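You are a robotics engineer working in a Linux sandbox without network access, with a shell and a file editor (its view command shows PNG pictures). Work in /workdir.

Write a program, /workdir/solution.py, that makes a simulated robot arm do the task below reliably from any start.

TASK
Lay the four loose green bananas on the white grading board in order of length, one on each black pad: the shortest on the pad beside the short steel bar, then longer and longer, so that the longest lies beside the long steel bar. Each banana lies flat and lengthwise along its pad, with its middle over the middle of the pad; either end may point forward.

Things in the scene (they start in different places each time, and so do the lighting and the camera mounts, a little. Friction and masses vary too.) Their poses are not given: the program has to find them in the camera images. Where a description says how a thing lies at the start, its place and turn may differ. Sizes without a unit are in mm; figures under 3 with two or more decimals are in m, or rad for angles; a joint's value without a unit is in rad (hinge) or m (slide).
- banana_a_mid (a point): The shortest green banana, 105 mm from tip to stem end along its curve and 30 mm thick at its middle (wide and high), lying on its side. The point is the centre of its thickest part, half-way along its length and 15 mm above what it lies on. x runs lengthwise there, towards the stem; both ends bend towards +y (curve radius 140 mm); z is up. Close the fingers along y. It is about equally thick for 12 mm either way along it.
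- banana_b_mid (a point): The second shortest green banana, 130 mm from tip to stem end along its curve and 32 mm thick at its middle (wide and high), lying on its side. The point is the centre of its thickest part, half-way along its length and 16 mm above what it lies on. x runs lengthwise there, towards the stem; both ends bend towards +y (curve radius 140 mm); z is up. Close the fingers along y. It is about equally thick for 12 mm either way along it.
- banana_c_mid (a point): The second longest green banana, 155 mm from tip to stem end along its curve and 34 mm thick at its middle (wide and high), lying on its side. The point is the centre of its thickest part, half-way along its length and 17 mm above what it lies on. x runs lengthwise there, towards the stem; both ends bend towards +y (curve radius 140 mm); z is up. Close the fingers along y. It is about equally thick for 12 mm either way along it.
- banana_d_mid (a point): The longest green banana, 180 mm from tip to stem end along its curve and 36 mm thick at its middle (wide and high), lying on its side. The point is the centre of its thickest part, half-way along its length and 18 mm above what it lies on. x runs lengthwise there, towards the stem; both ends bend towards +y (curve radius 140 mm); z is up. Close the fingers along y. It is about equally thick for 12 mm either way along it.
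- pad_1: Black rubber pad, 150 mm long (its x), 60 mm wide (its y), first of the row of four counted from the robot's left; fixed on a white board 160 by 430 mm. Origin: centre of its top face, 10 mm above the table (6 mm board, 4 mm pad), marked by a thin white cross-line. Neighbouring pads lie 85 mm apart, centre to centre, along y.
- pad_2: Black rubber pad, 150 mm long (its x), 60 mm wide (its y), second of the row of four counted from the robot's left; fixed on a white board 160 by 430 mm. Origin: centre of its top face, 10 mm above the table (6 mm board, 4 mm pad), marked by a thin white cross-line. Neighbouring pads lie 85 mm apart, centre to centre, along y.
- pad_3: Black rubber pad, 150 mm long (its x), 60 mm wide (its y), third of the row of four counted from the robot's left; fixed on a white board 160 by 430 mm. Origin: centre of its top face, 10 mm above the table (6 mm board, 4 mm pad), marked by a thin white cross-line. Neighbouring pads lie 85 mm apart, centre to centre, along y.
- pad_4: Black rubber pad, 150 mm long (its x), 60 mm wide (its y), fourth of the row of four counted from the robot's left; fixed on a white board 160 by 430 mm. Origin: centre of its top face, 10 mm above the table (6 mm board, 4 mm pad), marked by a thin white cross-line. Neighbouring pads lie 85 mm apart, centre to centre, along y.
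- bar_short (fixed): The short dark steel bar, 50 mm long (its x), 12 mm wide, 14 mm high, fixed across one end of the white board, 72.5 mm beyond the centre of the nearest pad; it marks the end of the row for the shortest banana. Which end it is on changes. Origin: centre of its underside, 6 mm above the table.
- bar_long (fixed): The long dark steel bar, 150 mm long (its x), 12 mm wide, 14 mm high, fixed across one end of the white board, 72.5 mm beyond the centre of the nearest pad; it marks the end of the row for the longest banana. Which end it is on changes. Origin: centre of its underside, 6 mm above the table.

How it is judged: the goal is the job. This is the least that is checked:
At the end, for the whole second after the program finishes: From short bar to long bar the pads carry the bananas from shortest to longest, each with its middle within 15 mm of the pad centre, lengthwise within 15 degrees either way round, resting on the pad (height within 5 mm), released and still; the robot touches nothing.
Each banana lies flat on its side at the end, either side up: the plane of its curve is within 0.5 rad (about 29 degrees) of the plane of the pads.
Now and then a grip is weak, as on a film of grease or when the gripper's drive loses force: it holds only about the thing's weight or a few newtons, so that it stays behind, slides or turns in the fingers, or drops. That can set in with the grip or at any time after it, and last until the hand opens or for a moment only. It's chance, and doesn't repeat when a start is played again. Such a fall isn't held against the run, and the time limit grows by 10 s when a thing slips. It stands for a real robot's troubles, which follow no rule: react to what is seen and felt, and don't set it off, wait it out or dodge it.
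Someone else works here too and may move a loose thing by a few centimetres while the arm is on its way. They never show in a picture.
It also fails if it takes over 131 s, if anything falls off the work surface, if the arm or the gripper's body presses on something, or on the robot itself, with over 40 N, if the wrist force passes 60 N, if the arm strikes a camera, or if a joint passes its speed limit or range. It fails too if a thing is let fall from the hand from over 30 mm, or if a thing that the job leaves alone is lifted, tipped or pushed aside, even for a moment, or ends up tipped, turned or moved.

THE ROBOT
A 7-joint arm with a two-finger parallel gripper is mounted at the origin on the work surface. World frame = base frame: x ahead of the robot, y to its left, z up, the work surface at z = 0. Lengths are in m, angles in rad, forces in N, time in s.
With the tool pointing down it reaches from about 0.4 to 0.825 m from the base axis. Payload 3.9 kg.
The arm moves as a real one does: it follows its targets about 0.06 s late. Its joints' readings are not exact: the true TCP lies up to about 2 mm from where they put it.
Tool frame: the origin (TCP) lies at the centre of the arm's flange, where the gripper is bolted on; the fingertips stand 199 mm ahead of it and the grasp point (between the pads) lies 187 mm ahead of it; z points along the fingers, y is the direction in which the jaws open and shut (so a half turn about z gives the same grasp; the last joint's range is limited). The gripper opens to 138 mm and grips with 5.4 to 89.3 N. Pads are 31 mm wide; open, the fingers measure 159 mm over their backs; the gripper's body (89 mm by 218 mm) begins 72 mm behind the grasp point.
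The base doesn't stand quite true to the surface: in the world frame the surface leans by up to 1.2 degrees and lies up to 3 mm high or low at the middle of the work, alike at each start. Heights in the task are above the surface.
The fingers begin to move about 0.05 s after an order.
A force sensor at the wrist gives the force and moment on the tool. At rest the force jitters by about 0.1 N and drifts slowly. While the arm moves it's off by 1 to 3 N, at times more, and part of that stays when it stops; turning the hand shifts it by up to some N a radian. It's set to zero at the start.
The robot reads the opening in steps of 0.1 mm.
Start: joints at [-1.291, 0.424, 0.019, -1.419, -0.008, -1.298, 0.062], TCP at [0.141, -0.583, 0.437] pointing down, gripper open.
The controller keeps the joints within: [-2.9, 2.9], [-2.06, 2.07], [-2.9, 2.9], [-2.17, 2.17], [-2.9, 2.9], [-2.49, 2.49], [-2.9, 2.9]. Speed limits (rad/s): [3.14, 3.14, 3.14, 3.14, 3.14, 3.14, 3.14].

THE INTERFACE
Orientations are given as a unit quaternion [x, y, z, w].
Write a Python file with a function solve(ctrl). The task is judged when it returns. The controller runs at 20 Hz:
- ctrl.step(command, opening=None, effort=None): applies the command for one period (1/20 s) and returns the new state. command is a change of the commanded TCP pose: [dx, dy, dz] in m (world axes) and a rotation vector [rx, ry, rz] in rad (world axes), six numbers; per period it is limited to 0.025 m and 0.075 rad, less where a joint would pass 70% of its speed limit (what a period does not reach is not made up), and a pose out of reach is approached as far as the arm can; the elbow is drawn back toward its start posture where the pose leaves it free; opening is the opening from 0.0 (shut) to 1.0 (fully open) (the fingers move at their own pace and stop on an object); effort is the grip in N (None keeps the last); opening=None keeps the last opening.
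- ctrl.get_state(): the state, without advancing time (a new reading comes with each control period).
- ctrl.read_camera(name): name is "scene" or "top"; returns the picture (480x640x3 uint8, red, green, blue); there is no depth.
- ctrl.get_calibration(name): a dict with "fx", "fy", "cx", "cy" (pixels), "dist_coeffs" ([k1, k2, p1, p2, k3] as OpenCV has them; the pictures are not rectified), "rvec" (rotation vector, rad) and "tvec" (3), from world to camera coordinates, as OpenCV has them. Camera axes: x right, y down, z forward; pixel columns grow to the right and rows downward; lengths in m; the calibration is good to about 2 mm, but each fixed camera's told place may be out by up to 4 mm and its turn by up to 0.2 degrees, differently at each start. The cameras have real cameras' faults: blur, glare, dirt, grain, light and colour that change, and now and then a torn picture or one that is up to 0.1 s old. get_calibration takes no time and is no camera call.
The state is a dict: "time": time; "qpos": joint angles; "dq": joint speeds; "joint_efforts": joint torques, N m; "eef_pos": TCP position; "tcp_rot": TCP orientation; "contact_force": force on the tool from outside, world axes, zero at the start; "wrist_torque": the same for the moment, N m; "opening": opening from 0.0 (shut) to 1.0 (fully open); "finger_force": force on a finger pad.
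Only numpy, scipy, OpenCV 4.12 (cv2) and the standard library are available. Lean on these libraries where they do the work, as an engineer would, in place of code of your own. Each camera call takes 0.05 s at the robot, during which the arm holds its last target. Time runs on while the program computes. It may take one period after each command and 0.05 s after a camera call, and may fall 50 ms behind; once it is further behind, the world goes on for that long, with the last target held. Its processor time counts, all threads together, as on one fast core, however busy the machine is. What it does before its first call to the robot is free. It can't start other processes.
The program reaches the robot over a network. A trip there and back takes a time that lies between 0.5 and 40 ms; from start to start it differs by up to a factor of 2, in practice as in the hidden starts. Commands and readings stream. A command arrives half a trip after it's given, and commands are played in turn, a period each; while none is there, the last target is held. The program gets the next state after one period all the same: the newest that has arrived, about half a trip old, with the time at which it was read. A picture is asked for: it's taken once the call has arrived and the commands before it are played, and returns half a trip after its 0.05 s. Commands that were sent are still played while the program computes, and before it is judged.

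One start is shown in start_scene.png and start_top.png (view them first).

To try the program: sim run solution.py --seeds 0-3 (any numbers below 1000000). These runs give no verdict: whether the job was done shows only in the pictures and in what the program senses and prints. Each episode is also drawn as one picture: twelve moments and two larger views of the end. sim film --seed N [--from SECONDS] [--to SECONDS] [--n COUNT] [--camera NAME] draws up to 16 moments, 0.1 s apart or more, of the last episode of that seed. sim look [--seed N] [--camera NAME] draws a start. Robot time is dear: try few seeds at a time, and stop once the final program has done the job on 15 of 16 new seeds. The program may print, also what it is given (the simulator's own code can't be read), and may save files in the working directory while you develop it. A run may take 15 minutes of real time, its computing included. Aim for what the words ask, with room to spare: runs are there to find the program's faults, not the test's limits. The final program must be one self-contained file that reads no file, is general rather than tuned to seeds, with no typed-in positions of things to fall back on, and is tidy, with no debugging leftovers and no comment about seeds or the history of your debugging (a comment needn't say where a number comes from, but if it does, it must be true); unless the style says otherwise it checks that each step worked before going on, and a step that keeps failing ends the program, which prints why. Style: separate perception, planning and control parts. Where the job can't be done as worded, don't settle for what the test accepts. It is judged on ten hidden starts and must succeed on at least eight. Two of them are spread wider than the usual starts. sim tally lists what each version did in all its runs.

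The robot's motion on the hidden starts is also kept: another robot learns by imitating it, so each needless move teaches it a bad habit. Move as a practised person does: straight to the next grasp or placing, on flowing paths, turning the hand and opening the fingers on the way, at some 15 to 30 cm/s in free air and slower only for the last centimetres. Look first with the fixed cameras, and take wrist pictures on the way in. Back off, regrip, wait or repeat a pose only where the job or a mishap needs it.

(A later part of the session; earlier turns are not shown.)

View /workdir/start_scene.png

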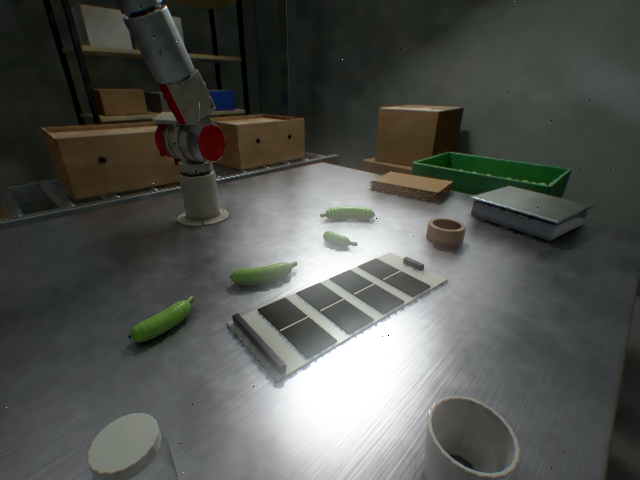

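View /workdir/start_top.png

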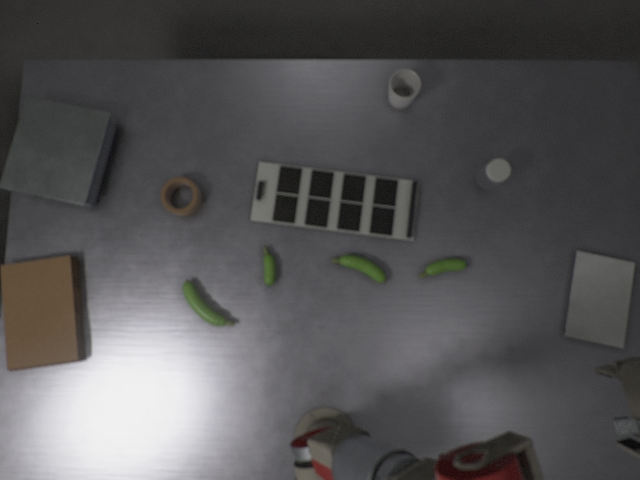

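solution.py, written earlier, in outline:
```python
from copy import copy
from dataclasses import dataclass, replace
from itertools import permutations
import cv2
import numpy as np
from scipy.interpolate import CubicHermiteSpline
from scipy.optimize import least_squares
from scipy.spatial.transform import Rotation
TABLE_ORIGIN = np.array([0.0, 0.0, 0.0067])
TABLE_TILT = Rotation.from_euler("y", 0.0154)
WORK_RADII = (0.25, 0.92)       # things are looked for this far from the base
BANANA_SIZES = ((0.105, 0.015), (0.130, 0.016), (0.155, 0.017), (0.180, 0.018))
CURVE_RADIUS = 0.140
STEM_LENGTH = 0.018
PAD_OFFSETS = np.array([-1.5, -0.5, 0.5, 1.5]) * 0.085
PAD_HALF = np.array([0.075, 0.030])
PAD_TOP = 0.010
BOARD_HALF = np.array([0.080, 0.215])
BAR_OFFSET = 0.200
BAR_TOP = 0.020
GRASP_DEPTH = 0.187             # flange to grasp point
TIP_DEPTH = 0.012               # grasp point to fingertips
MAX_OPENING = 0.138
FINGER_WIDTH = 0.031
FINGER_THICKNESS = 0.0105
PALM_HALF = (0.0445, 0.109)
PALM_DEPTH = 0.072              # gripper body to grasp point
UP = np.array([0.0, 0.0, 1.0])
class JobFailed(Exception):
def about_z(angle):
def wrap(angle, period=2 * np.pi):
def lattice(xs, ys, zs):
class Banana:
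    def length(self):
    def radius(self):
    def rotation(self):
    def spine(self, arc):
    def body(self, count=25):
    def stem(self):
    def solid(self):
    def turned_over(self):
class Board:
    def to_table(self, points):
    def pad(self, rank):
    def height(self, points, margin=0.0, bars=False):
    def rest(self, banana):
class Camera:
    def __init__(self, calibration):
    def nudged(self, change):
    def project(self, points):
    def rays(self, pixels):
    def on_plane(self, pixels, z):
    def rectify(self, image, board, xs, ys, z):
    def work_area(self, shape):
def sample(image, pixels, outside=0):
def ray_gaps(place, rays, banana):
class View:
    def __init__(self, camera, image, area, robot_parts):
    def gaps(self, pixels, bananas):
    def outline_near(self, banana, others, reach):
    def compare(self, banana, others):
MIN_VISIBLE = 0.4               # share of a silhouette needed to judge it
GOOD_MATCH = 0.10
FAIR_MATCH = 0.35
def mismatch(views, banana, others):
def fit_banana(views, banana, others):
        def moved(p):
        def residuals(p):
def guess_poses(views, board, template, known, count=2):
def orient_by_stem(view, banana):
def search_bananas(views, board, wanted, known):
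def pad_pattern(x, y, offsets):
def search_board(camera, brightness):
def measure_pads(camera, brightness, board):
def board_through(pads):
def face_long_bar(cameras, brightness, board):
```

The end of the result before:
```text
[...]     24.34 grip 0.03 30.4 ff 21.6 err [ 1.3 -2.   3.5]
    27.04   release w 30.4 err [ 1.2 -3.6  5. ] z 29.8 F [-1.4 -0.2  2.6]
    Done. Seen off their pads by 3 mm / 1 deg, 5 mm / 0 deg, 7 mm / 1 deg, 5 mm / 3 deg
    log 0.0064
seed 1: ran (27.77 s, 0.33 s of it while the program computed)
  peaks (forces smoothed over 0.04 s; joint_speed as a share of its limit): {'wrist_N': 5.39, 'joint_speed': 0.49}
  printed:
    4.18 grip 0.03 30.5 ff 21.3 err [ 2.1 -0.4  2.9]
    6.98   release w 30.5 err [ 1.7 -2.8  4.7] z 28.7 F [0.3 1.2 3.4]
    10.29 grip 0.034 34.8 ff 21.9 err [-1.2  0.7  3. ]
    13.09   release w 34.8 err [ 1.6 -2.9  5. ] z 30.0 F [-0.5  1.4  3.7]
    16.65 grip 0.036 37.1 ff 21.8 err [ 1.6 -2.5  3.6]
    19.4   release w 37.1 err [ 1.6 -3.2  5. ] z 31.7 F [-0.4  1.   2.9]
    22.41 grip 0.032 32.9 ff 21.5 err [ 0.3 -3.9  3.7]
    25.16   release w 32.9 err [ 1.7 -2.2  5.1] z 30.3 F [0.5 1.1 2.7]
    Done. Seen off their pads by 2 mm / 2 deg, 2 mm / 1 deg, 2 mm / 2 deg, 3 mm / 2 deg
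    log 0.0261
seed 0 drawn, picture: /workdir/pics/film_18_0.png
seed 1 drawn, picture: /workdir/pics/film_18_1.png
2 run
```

View /workdir/pics/film_18_0.png

```bash
cd /workdir; cat > plot.py <<'E'
import pickle,sys,cv2,numpy as np
from solution import *
d=pickle.load(open('runs/%s.pkl'%sys.argv[1],'rb'));L=d['log']
t=np.array([l[2]['time'] for l in L]);P=np.array([l[3] for l in L])
def meas(s):
    a=Arm.__new__(Arm);a.state=s;return a.measured().point
M=np.array([meas(l[2]) for l in L]);F=np.array([l[2]['contact_force'] for l in L])
v=np.r_[0,np.linalg.norm(np.diff(M,axis=0),axis=1)/np.diff(t)]
Pd=P.copy();Pd[1:]=.8*P[1:]+.2*P[:-1]
im=np.full((1500,1900,3),255,'u1');sc=1900/t[-1]
for k,(Y,s) in enumerate([(np.c_[M[:,2],v/2,[l[2]['opening']*.138 for l in L]]-.06,1200),(M-Pd,12000),(F,15),(np.array([l[2]['wrist_torque'] for l in L]),200),(np.array([[l[2]['finger_force']] for l in L]),5)]):
    y0=150+300*k;cv2.line(im,(0,y0),(1900,y0),(0,0,0))
    for j,c in enumerate([(0,0,255),(0,160,0),(255,0,0)][:Y.shape[1]]): cv2.polylines(im,[np.c_[t*sc,y0-Y[:,j]*s].astype('i4')],False,c)
for x in range(int(t[-1])): cv2.putText(im,str(x),(int(x*sc),1490),0,.5,0)
cv2.imwrite('a.png',im)
print([(p[0],round(p[2]['time'],2)) for p in d['pics']], t[0])
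for i in (0,5): print(d['pics'][i][2]['eef_pos'])
ims=[]
for n,img,st in d['pics'][6:18]:
    c=Camera(d['cal'][n]);c.place=d['cams'][n][0];c.rotation=Rotation.from_quat(d['cams'][n][1])
    a=Arm.__new__(Arm);a.ctrl=type('C',(),{'get_state':lambda s:st})();V=View(c,img,c.work_area((480,640)),a.parts())
    o=(255*(img/255.)**.7).astype('u1')[:,:,::-1].copy()
    cv2.drawContours(o,cv2.findContours(V.hidden.astype('u1'),1,1)[0],-1,(255,0,0));cv2.drawContours(o,cv2.findContours(V.green.astype('u1'),0,1)[0],-1,(0,255,255))
    k=[id(p[1]) for p in d['pics']].index(id(img));e=next((e for e in d['ev'] if e[1]>k),None)
    if e:
      for b in e[2]:
        b=Banana(*b);cv2.polylines(o,[c.project(b.solid()[0])[0].astype('i4')],False,(0,0,255) if b.rank not in e[3] else (255,0,255))
    cv2.putText(o,'%.1f'%st['time'],(10,30),0,1,(255,255,255));ims.append(o)
while len(ims)%3: ims.append(ims[0]*0)
cv2.imwrite('b.png',np.vstack([np.hstack(ims[i:i+3]) for i in range(0,len(ims),3)]))
E
python3 plot.py 0.0064
```

View /workdir/a.png

View /workdir/b.png

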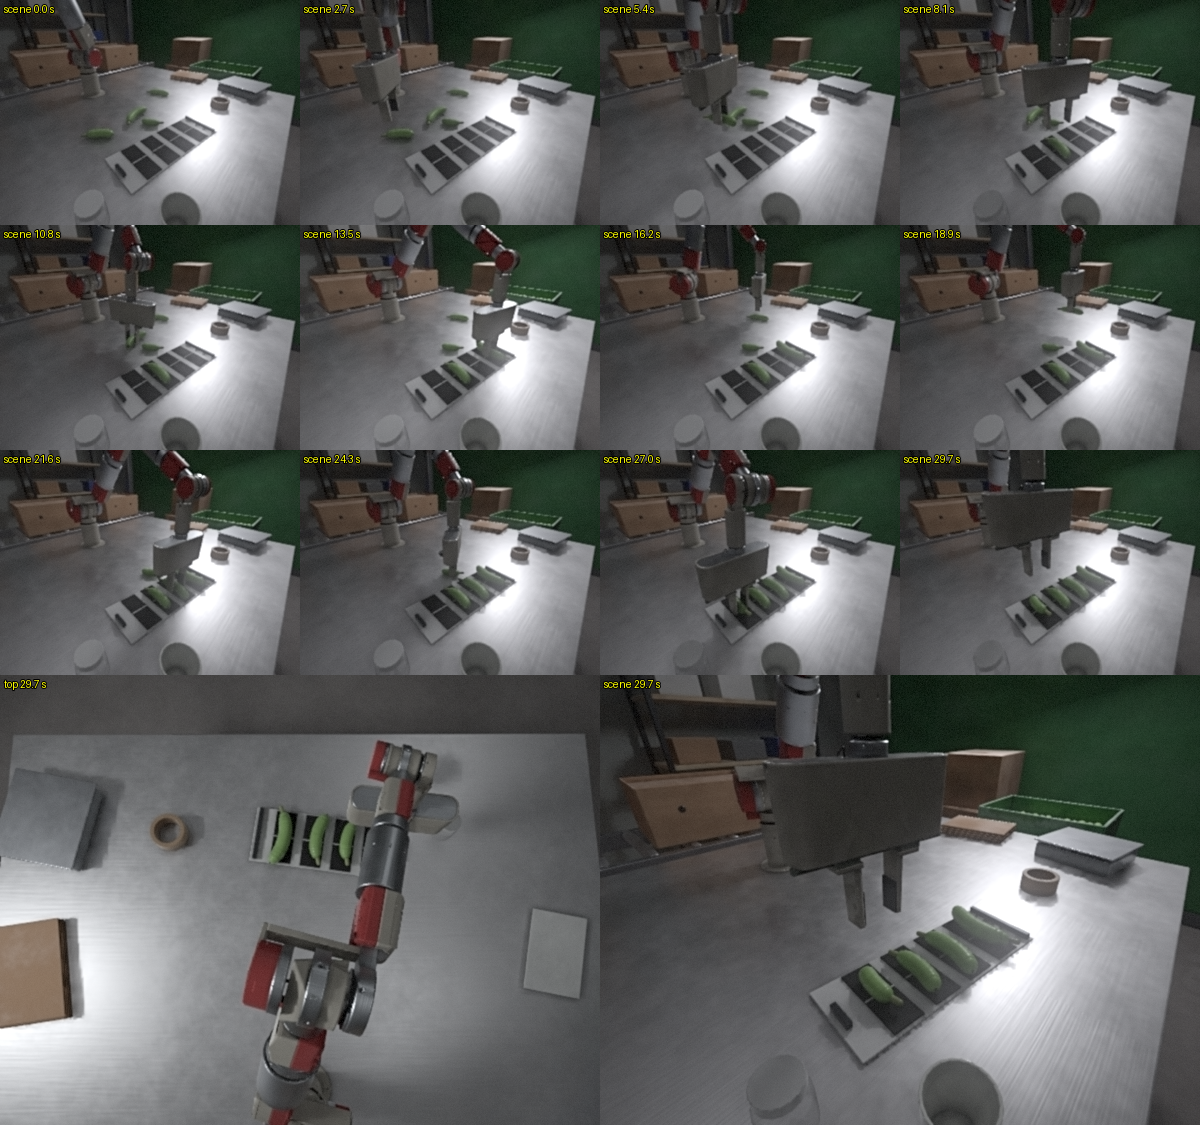

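```text
[('top', 0.06), ('top', 0.11), ('top', 0.17), ('scene', 0.22), ('scene', 0.28), ('scene', 0.33), ('scene', 3.16), ('scene', 9.42), ('scene', 16.38), ('scene', 23.08), ('scene', 28.3)] 0.6417
[ 0.1415626  -0.58123653  0.43350316]
[ 0.1415156  -0.58123328  0.43353744]
```

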